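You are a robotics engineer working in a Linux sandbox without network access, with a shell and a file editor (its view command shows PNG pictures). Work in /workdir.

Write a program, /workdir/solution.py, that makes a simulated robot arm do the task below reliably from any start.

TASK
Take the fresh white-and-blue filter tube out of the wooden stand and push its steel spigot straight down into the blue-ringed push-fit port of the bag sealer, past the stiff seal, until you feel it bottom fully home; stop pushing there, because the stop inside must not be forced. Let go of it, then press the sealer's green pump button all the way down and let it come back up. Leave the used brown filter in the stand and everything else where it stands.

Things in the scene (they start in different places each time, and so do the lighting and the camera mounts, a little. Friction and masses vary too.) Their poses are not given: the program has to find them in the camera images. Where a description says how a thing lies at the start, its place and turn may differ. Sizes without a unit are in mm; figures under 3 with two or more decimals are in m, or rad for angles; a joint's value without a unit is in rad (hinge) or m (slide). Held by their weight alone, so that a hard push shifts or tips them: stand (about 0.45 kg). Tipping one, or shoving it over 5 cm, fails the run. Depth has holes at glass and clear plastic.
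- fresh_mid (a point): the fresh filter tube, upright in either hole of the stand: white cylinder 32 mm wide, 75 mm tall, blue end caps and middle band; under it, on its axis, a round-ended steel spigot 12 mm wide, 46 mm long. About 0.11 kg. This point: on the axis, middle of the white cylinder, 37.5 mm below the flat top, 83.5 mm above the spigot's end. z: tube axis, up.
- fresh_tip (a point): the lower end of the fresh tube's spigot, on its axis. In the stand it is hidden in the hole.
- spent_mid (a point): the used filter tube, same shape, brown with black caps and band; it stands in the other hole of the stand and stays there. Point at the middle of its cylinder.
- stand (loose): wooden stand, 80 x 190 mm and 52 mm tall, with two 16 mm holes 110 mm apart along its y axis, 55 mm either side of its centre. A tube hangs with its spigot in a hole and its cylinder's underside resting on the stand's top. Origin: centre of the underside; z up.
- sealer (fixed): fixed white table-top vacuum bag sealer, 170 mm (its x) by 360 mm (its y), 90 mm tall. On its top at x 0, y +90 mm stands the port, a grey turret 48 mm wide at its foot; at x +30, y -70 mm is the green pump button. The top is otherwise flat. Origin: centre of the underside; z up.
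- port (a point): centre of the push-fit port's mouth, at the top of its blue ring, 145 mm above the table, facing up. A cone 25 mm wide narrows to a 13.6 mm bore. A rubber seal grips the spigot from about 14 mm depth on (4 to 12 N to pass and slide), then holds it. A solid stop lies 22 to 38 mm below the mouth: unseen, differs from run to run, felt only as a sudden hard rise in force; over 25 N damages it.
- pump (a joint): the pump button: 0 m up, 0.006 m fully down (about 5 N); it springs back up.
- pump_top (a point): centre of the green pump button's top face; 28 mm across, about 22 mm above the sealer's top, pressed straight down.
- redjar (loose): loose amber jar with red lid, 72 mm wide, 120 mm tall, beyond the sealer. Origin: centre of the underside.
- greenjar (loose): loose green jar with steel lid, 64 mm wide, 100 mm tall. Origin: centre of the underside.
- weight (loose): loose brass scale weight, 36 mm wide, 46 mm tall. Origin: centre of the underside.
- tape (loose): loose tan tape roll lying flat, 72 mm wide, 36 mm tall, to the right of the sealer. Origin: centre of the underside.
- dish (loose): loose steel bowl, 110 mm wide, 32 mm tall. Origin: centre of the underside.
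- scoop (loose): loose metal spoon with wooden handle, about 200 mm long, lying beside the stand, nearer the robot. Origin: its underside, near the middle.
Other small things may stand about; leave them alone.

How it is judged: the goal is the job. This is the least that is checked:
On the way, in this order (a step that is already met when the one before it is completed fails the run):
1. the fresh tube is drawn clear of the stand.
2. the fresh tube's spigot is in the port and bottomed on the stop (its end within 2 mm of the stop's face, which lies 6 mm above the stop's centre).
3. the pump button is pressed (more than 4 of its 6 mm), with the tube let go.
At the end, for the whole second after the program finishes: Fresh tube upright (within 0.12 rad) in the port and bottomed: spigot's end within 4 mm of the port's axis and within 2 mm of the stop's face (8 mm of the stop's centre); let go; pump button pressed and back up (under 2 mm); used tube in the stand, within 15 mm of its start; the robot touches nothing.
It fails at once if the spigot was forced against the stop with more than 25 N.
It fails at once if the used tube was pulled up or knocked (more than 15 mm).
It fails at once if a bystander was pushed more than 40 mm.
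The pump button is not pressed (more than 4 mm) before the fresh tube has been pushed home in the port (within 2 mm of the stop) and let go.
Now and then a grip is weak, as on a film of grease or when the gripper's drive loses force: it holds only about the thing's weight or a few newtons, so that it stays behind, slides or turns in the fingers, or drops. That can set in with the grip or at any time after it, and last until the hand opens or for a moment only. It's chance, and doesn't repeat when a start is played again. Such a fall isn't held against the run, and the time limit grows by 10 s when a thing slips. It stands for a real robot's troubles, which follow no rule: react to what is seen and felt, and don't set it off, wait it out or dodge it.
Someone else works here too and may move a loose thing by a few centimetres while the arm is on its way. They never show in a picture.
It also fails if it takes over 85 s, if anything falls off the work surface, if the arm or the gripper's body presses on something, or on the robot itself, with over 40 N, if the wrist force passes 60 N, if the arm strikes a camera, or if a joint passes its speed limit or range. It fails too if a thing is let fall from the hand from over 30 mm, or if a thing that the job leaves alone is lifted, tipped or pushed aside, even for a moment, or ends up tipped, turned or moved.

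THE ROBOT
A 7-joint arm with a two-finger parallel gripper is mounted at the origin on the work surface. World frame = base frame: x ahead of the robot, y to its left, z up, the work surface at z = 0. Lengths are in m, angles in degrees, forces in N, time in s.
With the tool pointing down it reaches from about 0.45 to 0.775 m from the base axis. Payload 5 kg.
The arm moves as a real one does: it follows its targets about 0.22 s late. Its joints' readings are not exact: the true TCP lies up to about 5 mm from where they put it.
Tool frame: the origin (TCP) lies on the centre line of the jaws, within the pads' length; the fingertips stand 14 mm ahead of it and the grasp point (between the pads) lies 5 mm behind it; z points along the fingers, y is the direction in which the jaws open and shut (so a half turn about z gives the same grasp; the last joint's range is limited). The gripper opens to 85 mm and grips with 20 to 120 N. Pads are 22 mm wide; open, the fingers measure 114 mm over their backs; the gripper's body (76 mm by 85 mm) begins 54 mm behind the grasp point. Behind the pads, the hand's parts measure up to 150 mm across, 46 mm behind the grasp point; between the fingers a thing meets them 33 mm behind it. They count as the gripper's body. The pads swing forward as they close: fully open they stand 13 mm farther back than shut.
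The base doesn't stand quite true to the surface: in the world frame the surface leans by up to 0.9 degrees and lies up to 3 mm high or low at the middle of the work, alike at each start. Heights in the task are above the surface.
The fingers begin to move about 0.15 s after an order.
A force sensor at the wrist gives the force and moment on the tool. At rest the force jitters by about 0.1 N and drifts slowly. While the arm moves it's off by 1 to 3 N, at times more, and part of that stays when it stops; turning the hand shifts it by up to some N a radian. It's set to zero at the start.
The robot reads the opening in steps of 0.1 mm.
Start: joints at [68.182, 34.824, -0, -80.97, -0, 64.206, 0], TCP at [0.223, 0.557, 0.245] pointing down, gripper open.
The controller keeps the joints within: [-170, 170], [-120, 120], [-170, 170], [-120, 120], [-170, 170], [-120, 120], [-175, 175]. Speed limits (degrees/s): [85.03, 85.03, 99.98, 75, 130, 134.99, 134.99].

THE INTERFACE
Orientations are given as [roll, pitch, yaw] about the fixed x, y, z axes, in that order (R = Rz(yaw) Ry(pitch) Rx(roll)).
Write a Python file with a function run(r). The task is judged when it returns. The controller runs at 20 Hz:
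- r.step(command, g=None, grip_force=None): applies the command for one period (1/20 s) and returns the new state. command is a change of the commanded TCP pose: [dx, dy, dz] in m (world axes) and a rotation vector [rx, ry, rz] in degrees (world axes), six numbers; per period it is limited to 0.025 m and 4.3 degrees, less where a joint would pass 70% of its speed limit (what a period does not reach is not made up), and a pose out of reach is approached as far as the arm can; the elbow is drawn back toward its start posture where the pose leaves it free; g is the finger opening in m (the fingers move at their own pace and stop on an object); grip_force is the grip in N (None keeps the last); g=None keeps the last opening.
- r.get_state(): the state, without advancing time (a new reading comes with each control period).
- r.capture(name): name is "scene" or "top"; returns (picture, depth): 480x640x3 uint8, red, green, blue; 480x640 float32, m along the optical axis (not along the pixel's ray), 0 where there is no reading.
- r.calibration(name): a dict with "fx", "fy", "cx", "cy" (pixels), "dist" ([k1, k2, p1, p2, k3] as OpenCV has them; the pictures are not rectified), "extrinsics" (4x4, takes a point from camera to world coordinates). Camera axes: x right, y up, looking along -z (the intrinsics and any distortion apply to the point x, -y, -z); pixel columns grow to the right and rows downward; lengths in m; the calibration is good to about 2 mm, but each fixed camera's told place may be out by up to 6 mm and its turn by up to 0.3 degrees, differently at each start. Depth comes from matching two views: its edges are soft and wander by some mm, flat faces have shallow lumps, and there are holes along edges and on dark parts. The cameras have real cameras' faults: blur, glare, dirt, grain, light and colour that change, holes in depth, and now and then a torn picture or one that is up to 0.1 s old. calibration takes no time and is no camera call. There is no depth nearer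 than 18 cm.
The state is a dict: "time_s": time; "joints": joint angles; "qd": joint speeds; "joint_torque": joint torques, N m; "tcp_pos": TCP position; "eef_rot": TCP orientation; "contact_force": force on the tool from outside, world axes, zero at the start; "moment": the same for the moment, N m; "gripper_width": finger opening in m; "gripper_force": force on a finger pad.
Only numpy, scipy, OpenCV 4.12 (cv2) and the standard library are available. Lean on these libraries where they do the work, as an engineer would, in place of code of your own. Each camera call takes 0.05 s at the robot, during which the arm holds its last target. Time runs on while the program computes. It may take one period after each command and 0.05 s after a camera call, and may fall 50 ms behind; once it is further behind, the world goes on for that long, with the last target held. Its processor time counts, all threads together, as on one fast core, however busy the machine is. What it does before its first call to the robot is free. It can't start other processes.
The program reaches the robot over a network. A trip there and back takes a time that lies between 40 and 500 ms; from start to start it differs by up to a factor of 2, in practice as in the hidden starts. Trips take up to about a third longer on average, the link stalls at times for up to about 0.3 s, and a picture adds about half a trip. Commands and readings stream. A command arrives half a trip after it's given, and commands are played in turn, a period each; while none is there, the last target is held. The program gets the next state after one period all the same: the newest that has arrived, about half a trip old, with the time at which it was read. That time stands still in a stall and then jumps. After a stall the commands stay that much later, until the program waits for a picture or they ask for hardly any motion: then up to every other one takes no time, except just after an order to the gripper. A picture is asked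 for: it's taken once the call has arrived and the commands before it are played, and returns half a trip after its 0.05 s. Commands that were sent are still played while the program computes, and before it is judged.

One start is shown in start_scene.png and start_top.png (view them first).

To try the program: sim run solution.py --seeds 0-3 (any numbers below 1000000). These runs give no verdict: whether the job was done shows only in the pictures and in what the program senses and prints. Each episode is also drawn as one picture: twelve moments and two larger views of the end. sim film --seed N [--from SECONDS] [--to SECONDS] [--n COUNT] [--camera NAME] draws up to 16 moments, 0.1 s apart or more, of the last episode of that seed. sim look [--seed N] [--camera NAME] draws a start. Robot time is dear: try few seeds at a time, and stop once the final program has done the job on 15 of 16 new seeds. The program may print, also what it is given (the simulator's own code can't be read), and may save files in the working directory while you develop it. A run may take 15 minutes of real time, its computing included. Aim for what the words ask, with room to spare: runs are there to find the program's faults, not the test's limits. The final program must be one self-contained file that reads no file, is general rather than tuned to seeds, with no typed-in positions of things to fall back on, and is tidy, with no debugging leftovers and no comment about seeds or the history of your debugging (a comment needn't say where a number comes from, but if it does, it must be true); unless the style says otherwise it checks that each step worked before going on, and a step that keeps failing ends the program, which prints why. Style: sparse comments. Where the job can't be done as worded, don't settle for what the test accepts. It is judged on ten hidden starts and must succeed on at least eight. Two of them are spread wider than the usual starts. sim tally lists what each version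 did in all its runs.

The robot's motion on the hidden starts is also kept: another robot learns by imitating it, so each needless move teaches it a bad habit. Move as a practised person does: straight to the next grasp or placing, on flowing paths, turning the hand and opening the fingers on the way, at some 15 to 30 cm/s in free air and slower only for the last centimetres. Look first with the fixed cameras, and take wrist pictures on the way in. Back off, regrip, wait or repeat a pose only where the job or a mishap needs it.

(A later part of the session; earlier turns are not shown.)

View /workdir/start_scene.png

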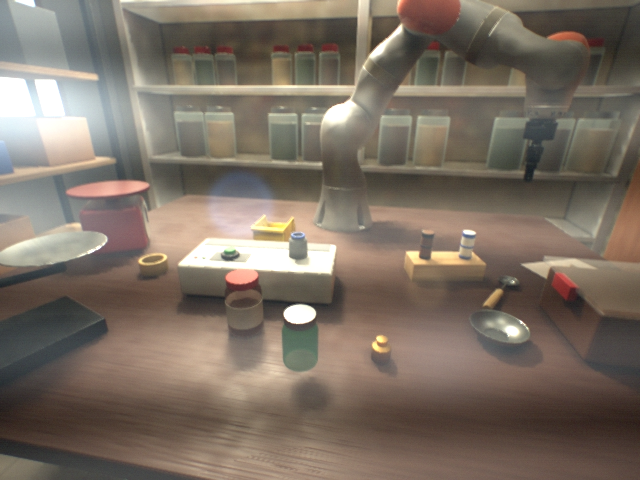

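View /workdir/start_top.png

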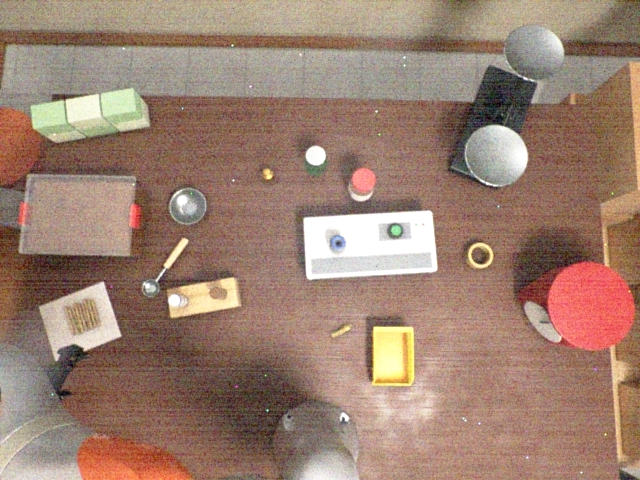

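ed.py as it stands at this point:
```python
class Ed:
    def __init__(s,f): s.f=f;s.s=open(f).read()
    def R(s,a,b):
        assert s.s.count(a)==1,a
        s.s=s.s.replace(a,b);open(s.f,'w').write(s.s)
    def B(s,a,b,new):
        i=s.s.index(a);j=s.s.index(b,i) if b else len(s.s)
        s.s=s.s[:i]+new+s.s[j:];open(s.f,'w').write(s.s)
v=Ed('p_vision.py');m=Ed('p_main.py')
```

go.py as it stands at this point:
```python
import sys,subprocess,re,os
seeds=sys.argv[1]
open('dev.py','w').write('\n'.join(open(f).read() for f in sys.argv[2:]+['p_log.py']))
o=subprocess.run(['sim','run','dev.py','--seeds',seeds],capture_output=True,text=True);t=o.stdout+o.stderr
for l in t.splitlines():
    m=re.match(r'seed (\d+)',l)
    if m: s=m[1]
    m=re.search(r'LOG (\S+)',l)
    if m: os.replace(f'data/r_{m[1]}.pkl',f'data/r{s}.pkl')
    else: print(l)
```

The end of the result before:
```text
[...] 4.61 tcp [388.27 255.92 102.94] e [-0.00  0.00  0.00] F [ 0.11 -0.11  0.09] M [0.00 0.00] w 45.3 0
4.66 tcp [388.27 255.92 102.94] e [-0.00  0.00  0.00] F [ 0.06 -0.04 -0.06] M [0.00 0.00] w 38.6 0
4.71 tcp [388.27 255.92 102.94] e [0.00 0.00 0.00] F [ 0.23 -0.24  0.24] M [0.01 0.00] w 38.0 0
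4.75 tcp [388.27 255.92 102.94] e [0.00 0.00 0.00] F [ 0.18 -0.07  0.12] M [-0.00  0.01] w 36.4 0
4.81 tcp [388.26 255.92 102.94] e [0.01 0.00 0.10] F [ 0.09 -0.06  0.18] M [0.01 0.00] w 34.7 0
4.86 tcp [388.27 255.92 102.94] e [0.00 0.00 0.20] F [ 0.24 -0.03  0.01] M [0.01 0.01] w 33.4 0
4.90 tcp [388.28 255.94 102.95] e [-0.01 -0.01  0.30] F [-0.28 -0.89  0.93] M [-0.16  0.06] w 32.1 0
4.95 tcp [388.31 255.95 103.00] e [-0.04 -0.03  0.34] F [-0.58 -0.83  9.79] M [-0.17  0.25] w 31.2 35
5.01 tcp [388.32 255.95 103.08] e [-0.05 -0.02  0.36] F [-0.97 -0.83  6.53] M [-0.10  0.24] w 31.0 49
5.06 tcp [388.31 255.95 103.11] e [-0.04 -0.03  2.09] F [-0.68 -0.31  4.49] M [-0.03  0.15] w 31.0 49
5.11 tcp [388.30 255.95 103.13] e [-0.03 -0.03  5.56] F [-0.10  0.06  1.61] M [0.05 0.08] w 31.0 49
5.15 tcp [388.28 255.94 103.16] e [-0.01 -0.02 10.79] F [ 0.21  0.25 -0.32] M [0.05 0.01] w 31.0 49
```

```bash
cd /workdir; python3 - <<'E'
from ed import *
m.B("            # The seal sticks","            if firm >= 3",'''            # The seal sticks and slips, so the stop must stand well out from the force just before it.
            behind = [f for d, f in sliding if 0.0005 < depth - d < 0.002]
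            seal = min(np.median(behind), 19) if behind else 0
            home = max(np.clip(seal + 12, *HOME_FORCES), seal + 6.5)
            firm = firm + 1 if push > home and side < 6 else 0
''')
m.R("sliding.append(push)","sliding.append((depth, push))")
m.R("room = (PUSH_LIMIT - push)","room = (max(PUSH_LIMIT, home + 2) - push)")
m.R("so short that it could not raise the force past PUSH_LIMIT.","so short that it could not load the stop past PUSH_LIMIT.")
m.R("len(feeds) * DT < 30","len(feeds) * DT < 55")
m.R('''        seen = [expected]
''','''        # Any lower and the port's blue ring could pass for one of the tube's bands.
        low = max(low, self.depth_of(expected) - STOP_DEPTHS[1] - 0.004)
        seen = [expected]
''')
m.R("depth - 0.042, depth - 0.006)","-np.inf, depth - 0.006)")
E
python3 go.py 22 p_vision.py p_main.py | grep -v -e 'DBG near' -e 'DBG hand'; python3 go.py 23 p_vision.py p_main.py p_mode.py p_fault.py | grep -v -e 'DBG near' -e 'DBG hand'; python3 go.py 44-45 p_vision.py p_main.py | grep -v -e 'DBG hand'
cat p_vision.py <(echo) p_main.py | grep -v DBG > solution.py; cat solution.py
```

```text
seed 22: ran (30.54 s, 0.12 s of it while the program computed)
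  peaks (forces smoothed over 0.04 s; joint_speed as a share of its limit): {'wrist_N': 20.75, 'joint_speed': 0.33}
  printed:
    DBG survey [0.6137 0.2168 0.0917] [ 0.5161 -0.0987  0.147 ] [ 0.5619 -0.252   0.1143] True ['port', 'button', 'tubes'] ['port', 'button', 'tubes']
    DBG standing [0.     0.0001 0.    ]
    DBG standing [ 0.0002 -0.0004  0.    ]
    DBG in_hand [-0.0032 -0.0013 -0.0157] port [-0.0003 -0.0001  0.1204] 9.35
    DBG check 0.02103002045904867 0.0005067883893437042
    DBG home depth 27.0 onset 17.0 peak 21.7 seal 9.5/15.9 lag 9 side [3.717  3.7471] yield [-0.0011 -0.0014]
    DBG home 21.9167
    DBG seated 0.025980519899324622
    DBG button -0.005597060868619413 4.157194631133259 -0.3325700364464862 27.8917
    DBG seated 0.025533541555353395
    DBG button up 0.0011089415390244245
    Done: the tube is home and the pump button was pressed.
seed 22 drawn, picture: /workdir/pics/film_50_22.png
1 run
seed 23: ran (33.01 s, 0.12 s of it while the program computed)
  peaks (forces smoothed over 0.04 s; joint_speed as a share of its limit): {'wrist_N': 21.59, 'joint_speed': 0.41}
  printed:
    DBG survey [0.4011 0.201  0.0889] [ 0.5687 -0.062   0.1459] [ 0.5616 -0.2263  0.113 ] True ['port', 'button', 'tubes'] ['port', 'button', 'tubes']
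    DBG standing [-0.0003  0.0006 -0.    ]
    DBG standing [-0.0002  0.0005 -0.    ]
    DBG in_hand [-0.0014 -0.0015 -0.0125] port [ 0.0005 -0.0006  0.1231] 7.675
    FAULT fall 8.575
    DBG check 0.021078344052052223 0.0005342207759723439
    DBG check 0.02712180566404193 0.006788619448481692
    DBG slipped 14.45
    DBG in_hand [ 0.0002 -0.001  -0.0102] port [0.0019 0.0003 0.0634] 15.7417
    DBG check 0.026172769487582653 -0.0008698422135008377
    DBG check 0.03216004025368974 -0.0005003470078767391
    DBG home depth 35.8 onset 20.3 peak 21.6 seal 8.5/12.3 lag 6 side [2.1071 2.466 ] yield [ 0.0006 -0.0005]
    DBG home 25.225
    DBG seated 0.03596030990248347
    DBG button -0.005346338594586733 3.8874838856590452 -0.31261018677320007 30.5583
    DBG seated 0.03578877253000465
    DBG button up 0.00031918726318597157
    Done: the tube is home and the pump button was pressed.
seed 23 drawn, picture: /workdir/pics/film_51_23.png
1 run
seed 44: ran (33.52 s, 0.1 s of it while the program computed)
  peaks (forces smoothed over 0.04 s; joint_speed as a share of its limit): {'wrist_N': 21.72, 'joint_speed': 0.33}
  printed:
    DBG survey [0.6482 0.1318 0.0925] [ 0.588  -0.0712  0.1468] [ 0.5964 -0.2308  0.1137] True ['port', 'button', 'tubes'] ['port', 'button', 'tubes']
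    DBG standing [0.0005 0.0013 0.    ]
    DBG standing [-0.0004 -0.0013  0.    ]
    DBG near (array([-0.001 ,  0.0028, -0.0015]), array([ 0.0006, -0.0012,  0.    ])) 42.772984
    DBG in_hand [-0.0016  0.0007 -0.0118] port [-0.0008  0.0024  0.122 ] 8.2
    DBG near (array([-0.0023,  0.0019,  0.0001]), array([ 0.0013, -0.0032,  0.    ])) 51.368195
    DBG check 0.02104928954069618 7.51382651344723e-05
    DBG near (array([-0.0031,  0.0016, -0.0002]), array([ 0.0019, -0.0029,  0.    ])) 50.34527
    DBG check 0.027048133704006966 -0.00018571061644126474
    DBG near (array([-0.0022,  0.0008,  0.    ]), array([ 0.0005, -0.0017,  0.    ])) 52.293404
    DBG check 0.033062937686497595 3.912607190986739e-06
    DBG home depth 34.7 onset 10.8 peak 21.9 seal 9.0/13.7 lag 7 side [3.876  6.8853] yield [-0.0006  0.0012]
    DBG home 25.275
    DBG near (array([0.0003, 0.0012, 0.001 ]), array([ 0.0005, -0.001 ,  0.    ])) 51.23545
    DBG seated 0.03379775240009156
    DBG button -0.007058019011609976 3.7790746374909703 -0.28927814617120606 30.9667
    DBG near (array([-0.0006,  0.0014,  0.0007]), array([ 0.0002, -0.0024,  0.    ])) 49.67046
    DBG seated 0.03402237352971613
    DBG button up -0.0010778359175608598
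    Done: the tube is home and the pump button was pressed.
seed 45: ran (24.63 s, 0.05 s of it while the program computed)
  peaks (forces smoothed over 0.04 s; joint_speed as a share of its limit): {'wrist_N': 20.65, 'joint_speed': 0.34}
  printed:
    DBG survey [0.4849 0.1712 0.096 ] [ 0.5249 -0.0746  0.152 ] [ 0.5844 -0.2257  0.1195] True ['port', 'button', 'tubes'] ['port', 'button', 'tubes']
    DBG standing [0.     0.0011 0.    ]
    DBG standing [-0.0008 -0.0006 -0.    ]
    DBG near (array([ 0.0011,  0.0019, -0.0017]), array([0.0003, 0.0004, 0.    ])) 70.228905
    DBG in_hand [-0.0011 -0.0016 -0.0143] port [0.0012 0.002  0.1218] 7.7
    DBG near (array([ 0.0005, -0.0014,  0.0001]), array([ 0.0014, -0.0022,  0.    ])) 59.608128
    DBG check 0.021085680637157378 8.701650117740045e-05
    DBG home depth 26.6 onset 15.1 peak 20.9 seal 6.7/11.0 lag 7 side [2.3055 4.9421] yield [ 0.0003 -0.0022]
    DBG home 16.6083
    DBG near (array([ 0.0002, -0.001 ,  0.0006]), array([ 0.0012, -0.002 ,  0.    ])) 69.94094
    DBG seated 0.026021702959786258
    DBG button -0.006307871880914778 3.763908540123747 -0.0718607391362493 22.1667
    DBG near (array([ 0.    , -0.0013,  0.0005]), array([0.0003, 0.0001, 0.    ])) 69.35773
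    DBG seated 0.026110490378784074
    DBG button up -0.001217324625674518
    Done: the tube is home and the pump button was pressed.
seed 44 drawn, picture: /workdir/pics/film_53_44.png
seed 45 drawn, picture: /workdir/pics/film_53_45.png
2 run
"""Seat the fresh filter tube in the bag sealer's port, then press the pump button."""
import itertools

import cv2
import numpy as np
from scipy import ndimage, optimize
from scipy.spatial.transform import Rotation

DT = 0.05
UP = np.array([0.0, 0.0, 1.0])
LEVEL = np.eye(3)[:2]
BLUE, GREEN, WHITE = (-1, 0, 1), (-0.5, 1, -0.5), (0, 0, 1)

TUBE_R = 0.016
TUBE_HALF = 0.0375
MID_TO_TIP = 0.0835
TUBE_WEIGHT = 1.1
STAND_H = 0.052
HOLE_PITCH = 0.110
SEALER_H = 0.090
TURRET_R = 0.024
PORT_H = 0.145
BUTTON_R = 0.014
BUTTON_H = 0.112
PORT_TO_BUTTON = np.hypot(0.030, 0.160)
STOP_DEPTHS = (0.022, 0.038)

WRIST_R = 0.051
WRIST_OUTLINE = ((0.155, 0.161, 0.170, 0.188, 0.206),  # height above the TCP
                 (0.037, 0.033, 0.042, 0.049, 0.052))  # radius
OPEN = 0.085
GRIP_FORCE = 50
FULL_GRIP_FORCE = 120
MID_TO_TCP = 0.013
MID_TO_HOVER = 0.060
TCP_TO_FINGERTIP = 0.014
CARRY_CLEARANCE = 0.040
STIFFNESS = 25e3  # N/m, of the arm and the grip against something solid
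PUSH_LIMIT = 23.5
HOME_FORCES = (19.0, 21.5)


class Failure(Exception):
    pass


def unit(v):
    return v / np.linalg.norm(v)


def flat(v):
    return v * [1.0, 1.0, 0.0]


def grid(*axes):
    return np.stack(np.meshgrid(*axes, indexing="ij"), -1).reshape(-1, len(axes))


def span(half, step):
    n = int(round(half / step))
    return np.arange(-n, n + 1) * step


def circle(radius):
    a = np.linspace(0, 2 * np.pi, 24, endpoint=False)
    return radius * np.stack([np.cos(a), np.sin(a), 0 * a], -1)


def clusters(points, least):
    """Group points that touch when seen from above."""
    if len(points) == 0:
        return []
    cells = tuple(((points[:, :2] - points[:, :2].min(0)) / 0.004).astype(int).T)
    taken = np.zeros((cells[0].max() + 1, cells[1].max() + 1), np.uint8)
    taken[cells] = 1
    labels = cv2.connectedComponents(taken)[1][cells]
    return [points[labels == i] for i in np.flatnonzero(np.bincount(labels) >= least)]


class Camera:
    def __init__(self, robot, name):
        self.robot, self.name = robot, name
        cal = robot.calibration(name)
        self.f = np.array([cal["fx"], cal["fy"]])
        self.c = np.array([cal["cx"], cal["cy"]])
        K = np.array([[cal["fx"], 0, cal["cx"]], [0, cal["fy"], cal["cy"]], [0, 0, 1]])
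        self.maps = cv2.initUndistortRectifyMap(K, np.array(cal["dist"]), None, K, (640, 480), cv2.CV_32FC1)
        pose = np.array(cal["extrinsics"])
        self.R, self.pos = pose[:3, :3] * [1, -1, -1], pose[:3, 3]
        u, v = np.meshgrid((np.arange(640) - self.c[0]) / self.f[0], (np.arange(480) - self.c[1]) / self.f[1])
        self.rays = (np.dstack([u, v, np.ones_like(u)]) @ self.R.T).astype(np.float32)
        self.plane = None

    def look(self):
        picture, depth = self.robot.capture(self.name)
        self.rgb = cv2.remap(picture, *self.maps, cv2.INTER_LINEAR).astype(np.float32)
        depth = cv2.remap(depth, *self.maps, cv2.INTER_NEAREST)
        depth[depth <= 0] = np.nan
        self.cloud = self.rays * depth[..., None] + self.pos.astype(np.float32)
        if self.plane is None:
            self.fit_table()

    def fit_table(self):
        p = self.cloud[::4, ::4].reshape(-1, 3).astype(float)
        reach = np.hypot(p[:, 0], p[:, 1])
        p = p[(p[:, 0] > 0.25) & (reach < 0.95) & (abs(p[:, 2]) < 0.025)]
        A = np.c_[p[:, :2], np.ones(len(p))]
        keep = np.ones(len(p), bool)
        for tolerance in (0.010, 0.006, 0.005):
            self.plane = np.linalg.lstsq(A[keep], p[keep, 2], rcond=None)[0]
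            keep = abs(A @ self.plane - p[:, 2]) < tolerance

    def height(self, p):
        return p[..., 2] - p[..., 0] * self.plane[0] - p[..., 1] * self.plane[1] - self.plane[2]

    def at_height(self, p, h):
        return p + UP * (h - self.height(p))

    def pixel(self, p):
        q = (p - self.pos) @ self.R
        return q[..., :2] / q[..., 2:] * self.f + self.c

    def sample(self, image, p):
        uv = self.pixel(p)
        return ndimage.map_coordinates(image, [uv[..., 1], uv[..., 0]], order=1, mode="nearest")

    def tint(self, weights, blur=0.7):
        return cv2.GaussianBlur(cv2.transform(self.rgb, np.float32([weights])), (0, 0), blur)

    def points_near(self, p, radius):
        u, v = self.pixel(p).astype(int)
        n = int(1.3 * radius * self.f[0] / ((p - self.pos) @ self.R[:, 2])) + 1
        q = self.cloud[max(v - n, 0):max(v + n, 0), max(u - n, 0):max(u + n, 0)].reshape(-1, 3)
        return q[np.linalg.norm(q - p, axis=1) < radius].astype(float)

    def match(self, image, guess, on, off, axes, half):
        """Shift a model along `axes` until `image` is highest at its `on` points against its `off` points."""
        for reach, step in ((half, 0.002), (0.002, 0.0005)):
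            tries = guess + grid(*[span(reach, step)] * len(axes)) @ np.array(axes)
            score = (self.sample(image, tries[:, None] + on).mean(1)
                     - self.sample(image, tries[:, None] + off).mean(1))
            guess = tries[score.argmax()]
        return guess, score.max()


def posts(cam):
    """The tops of the slim things in reach that stand higher than the sealer."""
    h = cam.height(cam.cloud)
    p = cam.cloud[(h > 0.101) & (h < 0.17)].astype(float)
    p = p[(p[:, 0] > 0.15) & (np.hypot(p[:, 0], p[:, 1]) < 0.9)]
    found = []
    for q in clusters(p, 15):
        centre = np.median(q, axis=0)
        if np.percentile(np.linalg.norm(flat(q - centre), axis=1), 75) < 0.030:
            found.append(cam.at_height(centre, np.percentile(cam.height(q), 90)))
    return found


def stands_on(cam, p, level, radius):
    """Whether a surface at height `level` runs most of the way round `p`."""
    q = cam.points_near(cam.at_height(p, level), 0.06)
    q = flat(q[abs(cam.height(q) - level) < 0.006] - p)
    q = q[abs(np.linalg.norm(q, axis=1) - radius) < 0.008]
    sectors = np.histogram(np.arctan2(q[:, 1], q[:, 0]), 12, (-np.pi, np.pi))[0]
    return np.count_nonzero(sectors) >= 6


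def find_layout(cam):
    """Rough places, by shape alone, of whichever of the port, the button and the two tubes show."""

    def centred(p, radius, h):
        return cam.at_height(p - 0.8 * radius * flat(unit(cam.pos - p)), h)

    found = {}
    tops = [(p, cam.height(p)) for p in posts(cam)]
    on_sealer = [(p, h) for p, h in tops if stands_on(cam, p, SEALER_H, 0.042)]
    ports = [centred(p, TURRET_R, PORT_H) for p, h in on_sealer if abs(h - PORT_H) < 0.017]
    buttons = [centred(p, BUTTON_R, BUTTON_H) for p, h in on_sealer if h < BUTTON_H + 0.008]
    for port in ports:
        found["port"] = port
        for button in buttons:
            way = flat(button - port)
            beyond = button + 0.4 * way
            if abs(np.linalg.norm(way) - PORT_TO_BUTTON) < 0.015 and stands_on(cam, beyond, SEALER_H, 0.025):
                found["button"] = button
    tubes = [centred(p, TUBE_R, STAND_H + TUBE_HALF) for p, h in tops
             if 0.112 < h < 0.138 and stands_on(cam, p, STAND_H, 0.028)]
    for a, b in itertools.combinations(tubes, 2):
        if abs(np.linalg.norm(a - b) - HOLE_PITCH) < 0.018:
            found["tubes"] = np.array([a, b])
    return found


def fit_upright(cam, mid, radius, low, high):
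    """Shift an upright cylinder onto the depth points between two heights; None if it is not there."""
    cloud = cam.points_near(mid + UP * (low + high) / 2, radius + 0.04)
    cloud = cloud[(cloud[:, 2] > mid[2] + low) & (cloud[:, 2] < mid[2] + high), :2]
    if len(cloud) < 25:
        return None
    front = unit(flat(cam.pos - mid))[:2]
    centre = np.median(cloud, axis=0) - 0.8 * radius * front
    q = cloud[(cloud - centre) @ front > 0.2 * radius]
    fit = optimize.least_squares(lambda c: np.linalg.norm(q - c, axis=1) - radius, centre,
                                 loss="soft_l1", f_scale=0.001, max_nfev=12)
    return np.r_[fit.x, mid[2]] if np.median(abs(fit.fun)) < 0.003 else None


def fit_range(cam, mid, radius, low, high):
    """Slide an upright cylinder along the line of sight until its front lies on the measured depth."""
    ray = unit(mid - cam.pos)
    side = unit(np.cross(ray, UP))
    front = np.cross(side, UP)
    cloud = cam.points_near(mid, 0.09)
    for window in (0.05, 0.012):
        q = cloud - mid
        q = q[abs(q @ side) < 0.5 * radius]
        gap = (q @ front - np.sqrt(radius ** 2 - (q @ side) ** 2)) / (ray @ front)
        z = q[:, 2] - gap * ray[2]
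        gap = gap[(z > low) & (z < high) & (abs(gap) < window)]
        if len(gap) < 12:
            return None
        mid = mid + ray * np.median(gap)
    return mid


def see_sealer(top, port, button):
    """The port and the button by their colours from above; None under glare."""
    port, ring = top.match(top.tint((-2, 0, 1)), top.at_height(port, PORT_H),
                           circle(0.015), circle(0.022), LEVEL, 0.024)
    button, disc = top.match(top.tint(GREEN), top.at_height(button, BUTTON_H),
                             np.r_[circle(0.005), circle(0.011)], circle(0.018), LEVEL, 0.024)
    fits = abs(np.linalg.norm(flat(button - port)) - PORT_TO_BUTTON) < 0.006
    return (port, button) if fits and ring > 40 and disc > 8 else None


def see_port(scene, guess):
    """The port's mouth from the turret's depth, its bearing refined by the blue ring if that shows."""
    mouth = fit_upright(scene, guess, TURRET_R, -0.045, -0.020)
    if mouth is None:
        return None
    side = unit(np.cross(mouth - scene.pos, UP))
    blue = scene.tint(BLUE)
    grey = np.median(scene.sample(blue, mouth + circle(0.012) - 0.035 * UP))
    ring = mouth - 0.003 * UP
    for _ in range(3):
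        patch = ring + grid(span(0.024, 0.001), span(0.012, 0.001)) @ [side, UP]
< truncated lines 332-479 >
..., 0.0, 0
        while length - done > 1e-6:
            brake = np.sqrt(end_speed ** 2 + 1.4 * self.ACCELERATION * (length - done))
            spare = spare_reach(self.target)
            stretch = abs(spare_reach(at(done + 0.002)) - spare) / 0.002
            elbow_limit = 0.48 * np.sqrt(spare) / (stretch + 1e-6)
            v = min(v + self.ACCELERATION * DT, speed, brake, elbow_limit)
            advance = min(v * DT, length - done)
            done += advance
            self.step(at(done) - self.target, spin * advance / length, opening and opening(done / length))
            cruising = cruising + 1 if v == speed else 0
            if cruising > 7 and speed > 0.1:
                self.lags.append(np.linalg.norm(self.target - self.tcp) / advance)
            if abort and abort():
                return False
        return True

    def lower(self, *points, **how):
        """Move, but spring back if something is in the way."""
        rest = self.force
        if self.move(*points, abort=lambda: self.force[2] - rest[2] > 7, **how):
            return True
        back = self.tcp + 0.010 * UP - self.target
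        for _ in range(2):
            self.step(np.clip(back / 2, -0.018, 0.018))
        self.settle()
        return False

    def grip(self):
        """Close on the tube, gently at the last, rising a little as the pads swing forward."""
        self.grip_force = GRIP_FORCE
        for _ in range(40):
            self.empty_force = self.force
            self.step(opening=0.038)
            if self.state["gripper_width"] < 0.070:
                break
        for opening in np.linspace(0.036, 0.029, 6):
            self.step(opening=opening)
        for _ in range(25):
            self.step(0.0001 * UP, opening=0.0)
            if self.state["gripper_force"] > 0.8 * GRIP_FORCE:
                return self.holds_tube()
        self.release()
        return False

    def release(self, width=0.042):
        for _ in range(40):
            self.step(opening=OPEN)
            if self.state["gripper_width"] > width:
                return
        raise Failure("the fingers do not open")


class Job:
    """Places are kept as the scene camera sees them; adding `to_arm` gives the arm's own coordinates."""

    def __init__(self, robot):
        self.top, self.scene = Camera(robot, "top"), Camera(robot, "scene")
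        self.arm = Arm(robot)

    def run(self):
        self.survey()
        for _ in range(5):
            if self.pick() and self.carry() and self.insert() and self.let_go():
                break
            self.recover()
        else:
            raise Failure("the tube could not be seated in five tries")
        self.press_button()

    @property
    def port(self):
        return np.median(self.port_sightings, axis=0)

    def facing_camera(self, p):
        return pointing_down(self.scene.pos - p)

    def survey(self):
        top, scene = self.top, self.scene
        for _ in range(6):
            top.plane = scene.plane = None
            top.look()
            scene.look()
            above, ahead = find_layout(top), find_layout(scene)
            found = {**above, **ahead}
            port = see_port(scene, scene.at_height(found["port"], PORT_H)) if len(found) == 3 else None
            if port is None:
                continue
            whiteness = scene.sample(scene.tint(WHITE, 2.5), found["tubes"])
            self.tube = see_stand(scene, found["tubes"][np.argmax(whiteness)])
            if self.tube is None:
                continue
            sealer = see_sealer(top, above.get("port", port), above.get("button", found["button"]))
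            if sealer is not None:
                button = port + sealer[1] - sealer[0]
            elif "button" in ahead:
                button = ahead["button"]
            else:
                button = port + above["button"] - above["port"]
            self.button = scene.at_height(button, BUTTON_H)
            self.button_up = button_height(scene, self.button)
            self.port_sightings = [port]
            self.to_arm = (top.at_height(port, PORT_H) - port) / 2
            self.in_port = False
            return
        raise Failure("the fresh tube, the port and the button were not all found")

    def look(self):
        """Take a scene picture with the arm at rest, and register the arm in it by its round wrist."""
        arm = self.arm
        arm.settle()
        self.scene.look()
        arm.state = arm.robot.get_state()
        hand = see_hand(self.scene, arm.tcp - self.to_arm)
        if hand is not None and np.linalg.norm(arm.tcp - hand) < 0.022:
            self.to_arm = self.to_arm + (arm.tcp - hand - self.to_arm) * [1, 1, 0.6]

    def tube_in_stand(self):
        for _ in range(4):
            self.look()
            port = see_port(self.scene, self.port)
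            if port is not None:
                self.port_sightings.append(port)
            tube = see_stand(self.scene, self.tube)
            if tube is not None:
                return tube
        return None

    def tube_near(self, expected, low, high):
        """The upright tube from `low` to `high` above `expected`; a surprise must show in two pictures."""
        axes = [unit(np.cross(expected - self.scene.pos, UP)) / 2, UP]
        # Any lower and the port's blue ring could pass for one of the tube's bands.
        low = max(low, self.depth_of(expected) - STOP_DEPTHS[1] - 0.004)
        seen = [expected]
        for _ in range(5):
            self.look()
            mid, contrast = see_tube(self.scene, expected + UP * (low + high) / 2, axes, (high - low) / 2)
            mid = fit_range(self.scene, mid, TUBE_R, -0.030, -0.004) if contrast > 15 else None
            body = None if mid is None else fit_upright(self.scene, mid, TUBE_R, -0.032, -0.010)
            if mid is None or np.linalg.norm(flat(mid - expected)) > 0.016:
                continue
            if body is not None and np.linalg.norm(body - mid) < 0.004:
                mid = (2 * mid + body) / 3
            if any(np.linalg.norm(mid - p) < 0.006 for p in seen):
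                return mid
            seen.append(mid)
        return None

    def tube_in_port(self, depth):
        return self.tube_near(self.port + (MID_TO_TIP - depth) * UP, -np.inf, depth - 0.006)

    def depth_of(self, tube):
        return self.port[2] + MID_TO_TIP - tube[2]

    def pick(self):
        arm = self.arm
        for _ in range(6):
            hover = self.tube + self.to_arm + MID_TO_HOVER * UP
            grasp = self.tube + self.to_arm + MID_TO_TCP * UP
            away = np.linalg.norm(flat(hover - arm.target))
            if away > 0.015:
                rise = [arm.target + UP * (hover - arm.target)] if arm.target[2] < hover[2] - 0.01 else []
                arc = [hover + 0.035 * UP] if away > 0.08 else []
                arm.move(*rise, *arc, hover, turn=self.facing_camera(self.tube), radius=0.02 if rise else 0.1)
            elif not arm.lower(grasp, turn=self.facing_camera(self.tube), speed=0.12):
                arm.move(arm.target + UP * (hover - arm.target))
            tube = self.tube_in_port(self.depth_of(self.tube)) if self.in_port else self.tube_in_stand()
            if tube is None:
                return False
            self.tube = tube
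            miss = tube + self.to_arm + MID_TO_TCP * UP - arm.target
            if np.linalg.norm(flat(miss)) < 0.004 and abs(miss[2]) < 0.005:
                return arm.grip()
        return False

    def carry(self):
        arm = self.arm
        if self.in_port:
            return True
        start = arm.target
        over = self.port + self.to_arm + (CARRY_CLEARANCE + MID_TO_TIP + MID_TO_TCP) * UP
        way = flat(over - start)

        def barely_lifted():
            return arm.target[2] - start[2] < 0.028

        def slipping():
            if arm.grip_is_weak():
                arm.grip_force = FULL_GRIP_FORCE
            return not arm.holds_tube() or (arm.grip_is_weak() and barely_lifted())

        if arm.move(start + 0.11 * UP, over - way + 0.01 * unit(way), over, turn=self.facing_camera(self.port),
                    speed=0.25, radius=0.05, abort=slipping):
            return True
        if barely_lifted():
            arm.move(start, opening=lambda _: OPEN)
            arm.release()
        return False

    def insert(self):
        arm = self.arm
        for _ in range(4):
            tube = self.tube_near(arm.target - self.to_arm - MID_TO_TCP * UP, -0.040, 0.016)
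            if tube is None or not arm.holds_tube():
                return False
            at_mouth = arm.tcp + self.port + MID_TO_TIP * UP - tube
            entered = self.depth_of(tube) > 0.002
            rest = arm.empty_force - TUBE_WEIGHT * UP if entered else arm.force
            outcome = "blocked"
            if entered or arm.lower(at_mouth + 0.002 * UP, speed=0.08, end_speed=0.01):
                outcome = self.push_home(at_mouth[2], rest)
            if outcome == "home":
                self.felt_depth = at_mouth[2] - arm.tcp[2]
                return True
            if not arm.holds_tube():
                return False
            if outcome == "slipped":
                arm.release(0.034)
                arm.move(arm.target + 0.005 * UP)
                if not arm.grip():
                    return False
            else:
                arm.move(arm.target + UP * (at_mouth[2] + 0.015 - arm.target[2]), speed=0.04)
        raise Failure("the spigot does not go home in the port")

    def push_home(self, mouth_z, rest):
        """Feed the spigot in, yielding sideways, until it is "home", "slipped" or "blocked".

        Wherever the stop may be, the travel ordered but not yet felt is kept
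        so short that it could not load the stop past PUSH_LIMIT.
        """
        arm = self.arm
        careful_z = mouth_z - STOP_DEPTHS[0] + 0.004
        check_depth = max(mouth_z - arm.tcp[2] + 0.006, STOP_DEPTHS[0] - 0.001)
        feeds, sliding, firm = [], [], 0
        while arm.holds_tube() and len(feeds) * DT < 55:
            if arm.stalled:
                arm.step()
                continue
            depth = mouth_z - arm.tcp[2]
            force = arm.force - rest
            push, side = force[2], np.linalg.norm(force[:2])

            # The seal sticks and slips, so the stop must stand well out from the force just before it.
            behind = [f for d, f in sliding if 0.0005 < depth - d < 0.002]
            seal = min(np.median(behind), 19) if behind else 0
            home = max(np.clip(seal + 12, *HOME_FORCES), seal + 6.5)
            firm = firm + 1 if push > home and side < 6 else 0
            if firm >= 3:
                arm.step(UP * 8 / STIFFNESS)
                return "home" if depth > 0.012 else "blocked"
            if depth > STOP_DEPTHS[1] + 0.008:
                break
            if depth > check_depth and push < 15:
                check_depth += 0.006
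                tube = self.tube_in_port(depth)
                if tube is not None and self.depth_of(tube) < depth - 0.0035:
                    return "slipped" if self.depth_of(tube) > 0.011 else "blocked"
                continue

            if push > 2.5 + 0.7 * side:
                careful_z = max(careful_z, arm.tcp[2] - 0.004)
                sliding.append((depth, push))
            room = (max(PUSH_LIMIT, home + 2) - push) / STIFFNESS
            feed = min(1.2 * room / arm.lag, max(room - sum(feeds[1 - arm.lag:]), 0))
            if push < 13:
                feed = max(feed, min(0.010 * DT / (1 + (side / 3) ** 2), arm.target[2] - careful_z))
            feeds.append(feed)
            give = min(0.0006 * max(side - 0.8 - 0.08 * abs(push), 0), 0.004) * DT
            arm.step(flat(force) / (side + 1e-9) * give - feed * UP)
        return "blocked"

    def seated(self):
        """Whether the tube is seen in the port at a depth where the stop can be."""
        tube = self.tube_in_port(self.felt_depth)
        if tube is None:
            return False
        self.tube, self.in_port = tube, True
        return self.depth_of(tube) > STOP_DEPTHS[0] - 0.003

    def let_go(self):
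        self.arm.release()
        return self.seated()

    def recover(self):
        """Open the empty hand and find the tube again."""
        arm = self.arm
        arm.settle()
        if arm.holds_tube():
            raise Failure("the tube is not seen upright in the hand")
        arm.release(0.075)
        over_port = np.linalg.norm(flat(arm.tcp - self.port)) < 0.05
        tube = self.tube_in_port(0.016) if over_port else self.tube_in_stand()
        if tube is None:
            raise Failure("the fresh tube stands neither in the stand nor in the port")
        self.tube, self.in_port = tube, over_port

    def press_button(self):
        arm = self.arm
        touch = self.button + self.to_arm + TCP_TO_FINGERTIP * UP
        ready = touch + 0.008 * UP
        rise = arm.target + UP * (self.tube[2] + self.to_arm[2] + MID_TO_HOVER - arm.target[2])
        over = rise + flat(touch - rise) - 0.015 * UP
        arm.move(rise, over, ready, radius=0.04, speed=0.22, end_speed=0.01,
                 opening=lambda share: 0.0 if share > 0.35 else None)
        for _ in range(3):
            if self.push_button(touch[2]):
                break
            arm.move(ready)
            arm.settle()
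        else:
            raise Failure("the pump button was not felt to go down")
        arm.move(touch + 0.05 * UP)
        for _ in range(3):
            if not self.seated():
                raise Failure("the tube is no longer seated")
            if not button_height(self.scene, self.button) < self.button_up - 0.004:
                return
        raise Failure("the pump button did not come back up")

    def push_button(self, touch_z):
        """Press until the button bottoms; true if its spring was felt before that."""
        arm = self.arm
        free = []
        while arm.tcp[2] - arm.target[2] > 0.005 and len(free) < 30:
            arm.step(-UP * (0 if arm.stalled else 0.008 * DT))
            free.append(arm.force[2])
        rest = np.median(free[-3:] + [arm.force[2]])
        trace = []
        while arm.tcp[2] > touch_z - 0.020 and len(trace) < 300:
            push = arm.force[2] - rest
            trace.append((arm.tcp[2], push))
            if push > 8.5:
                bottom = arm.tcp[2]
                arm.step(0.002 * UP)
                spring = [f for z, f in trace if 0.001 < z - bottom < 0.004]
                return len(spring) > 0 and np.mean(spring) > 1.2
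            speed = np.interp(push, [0.8, 1.6, 3.5], [0.008, 0.004, 0.002]) * min(1, 7 / arm.lag)
            arm.step(-UP * (0 if arm.stalled else speed * DT))
        return False


def run(r):
    try:
        Job(r).run()
        print("Done: the tube is home and the pump button was pressed.")
    except Failure as why:
        print("Stopped:", why)
```

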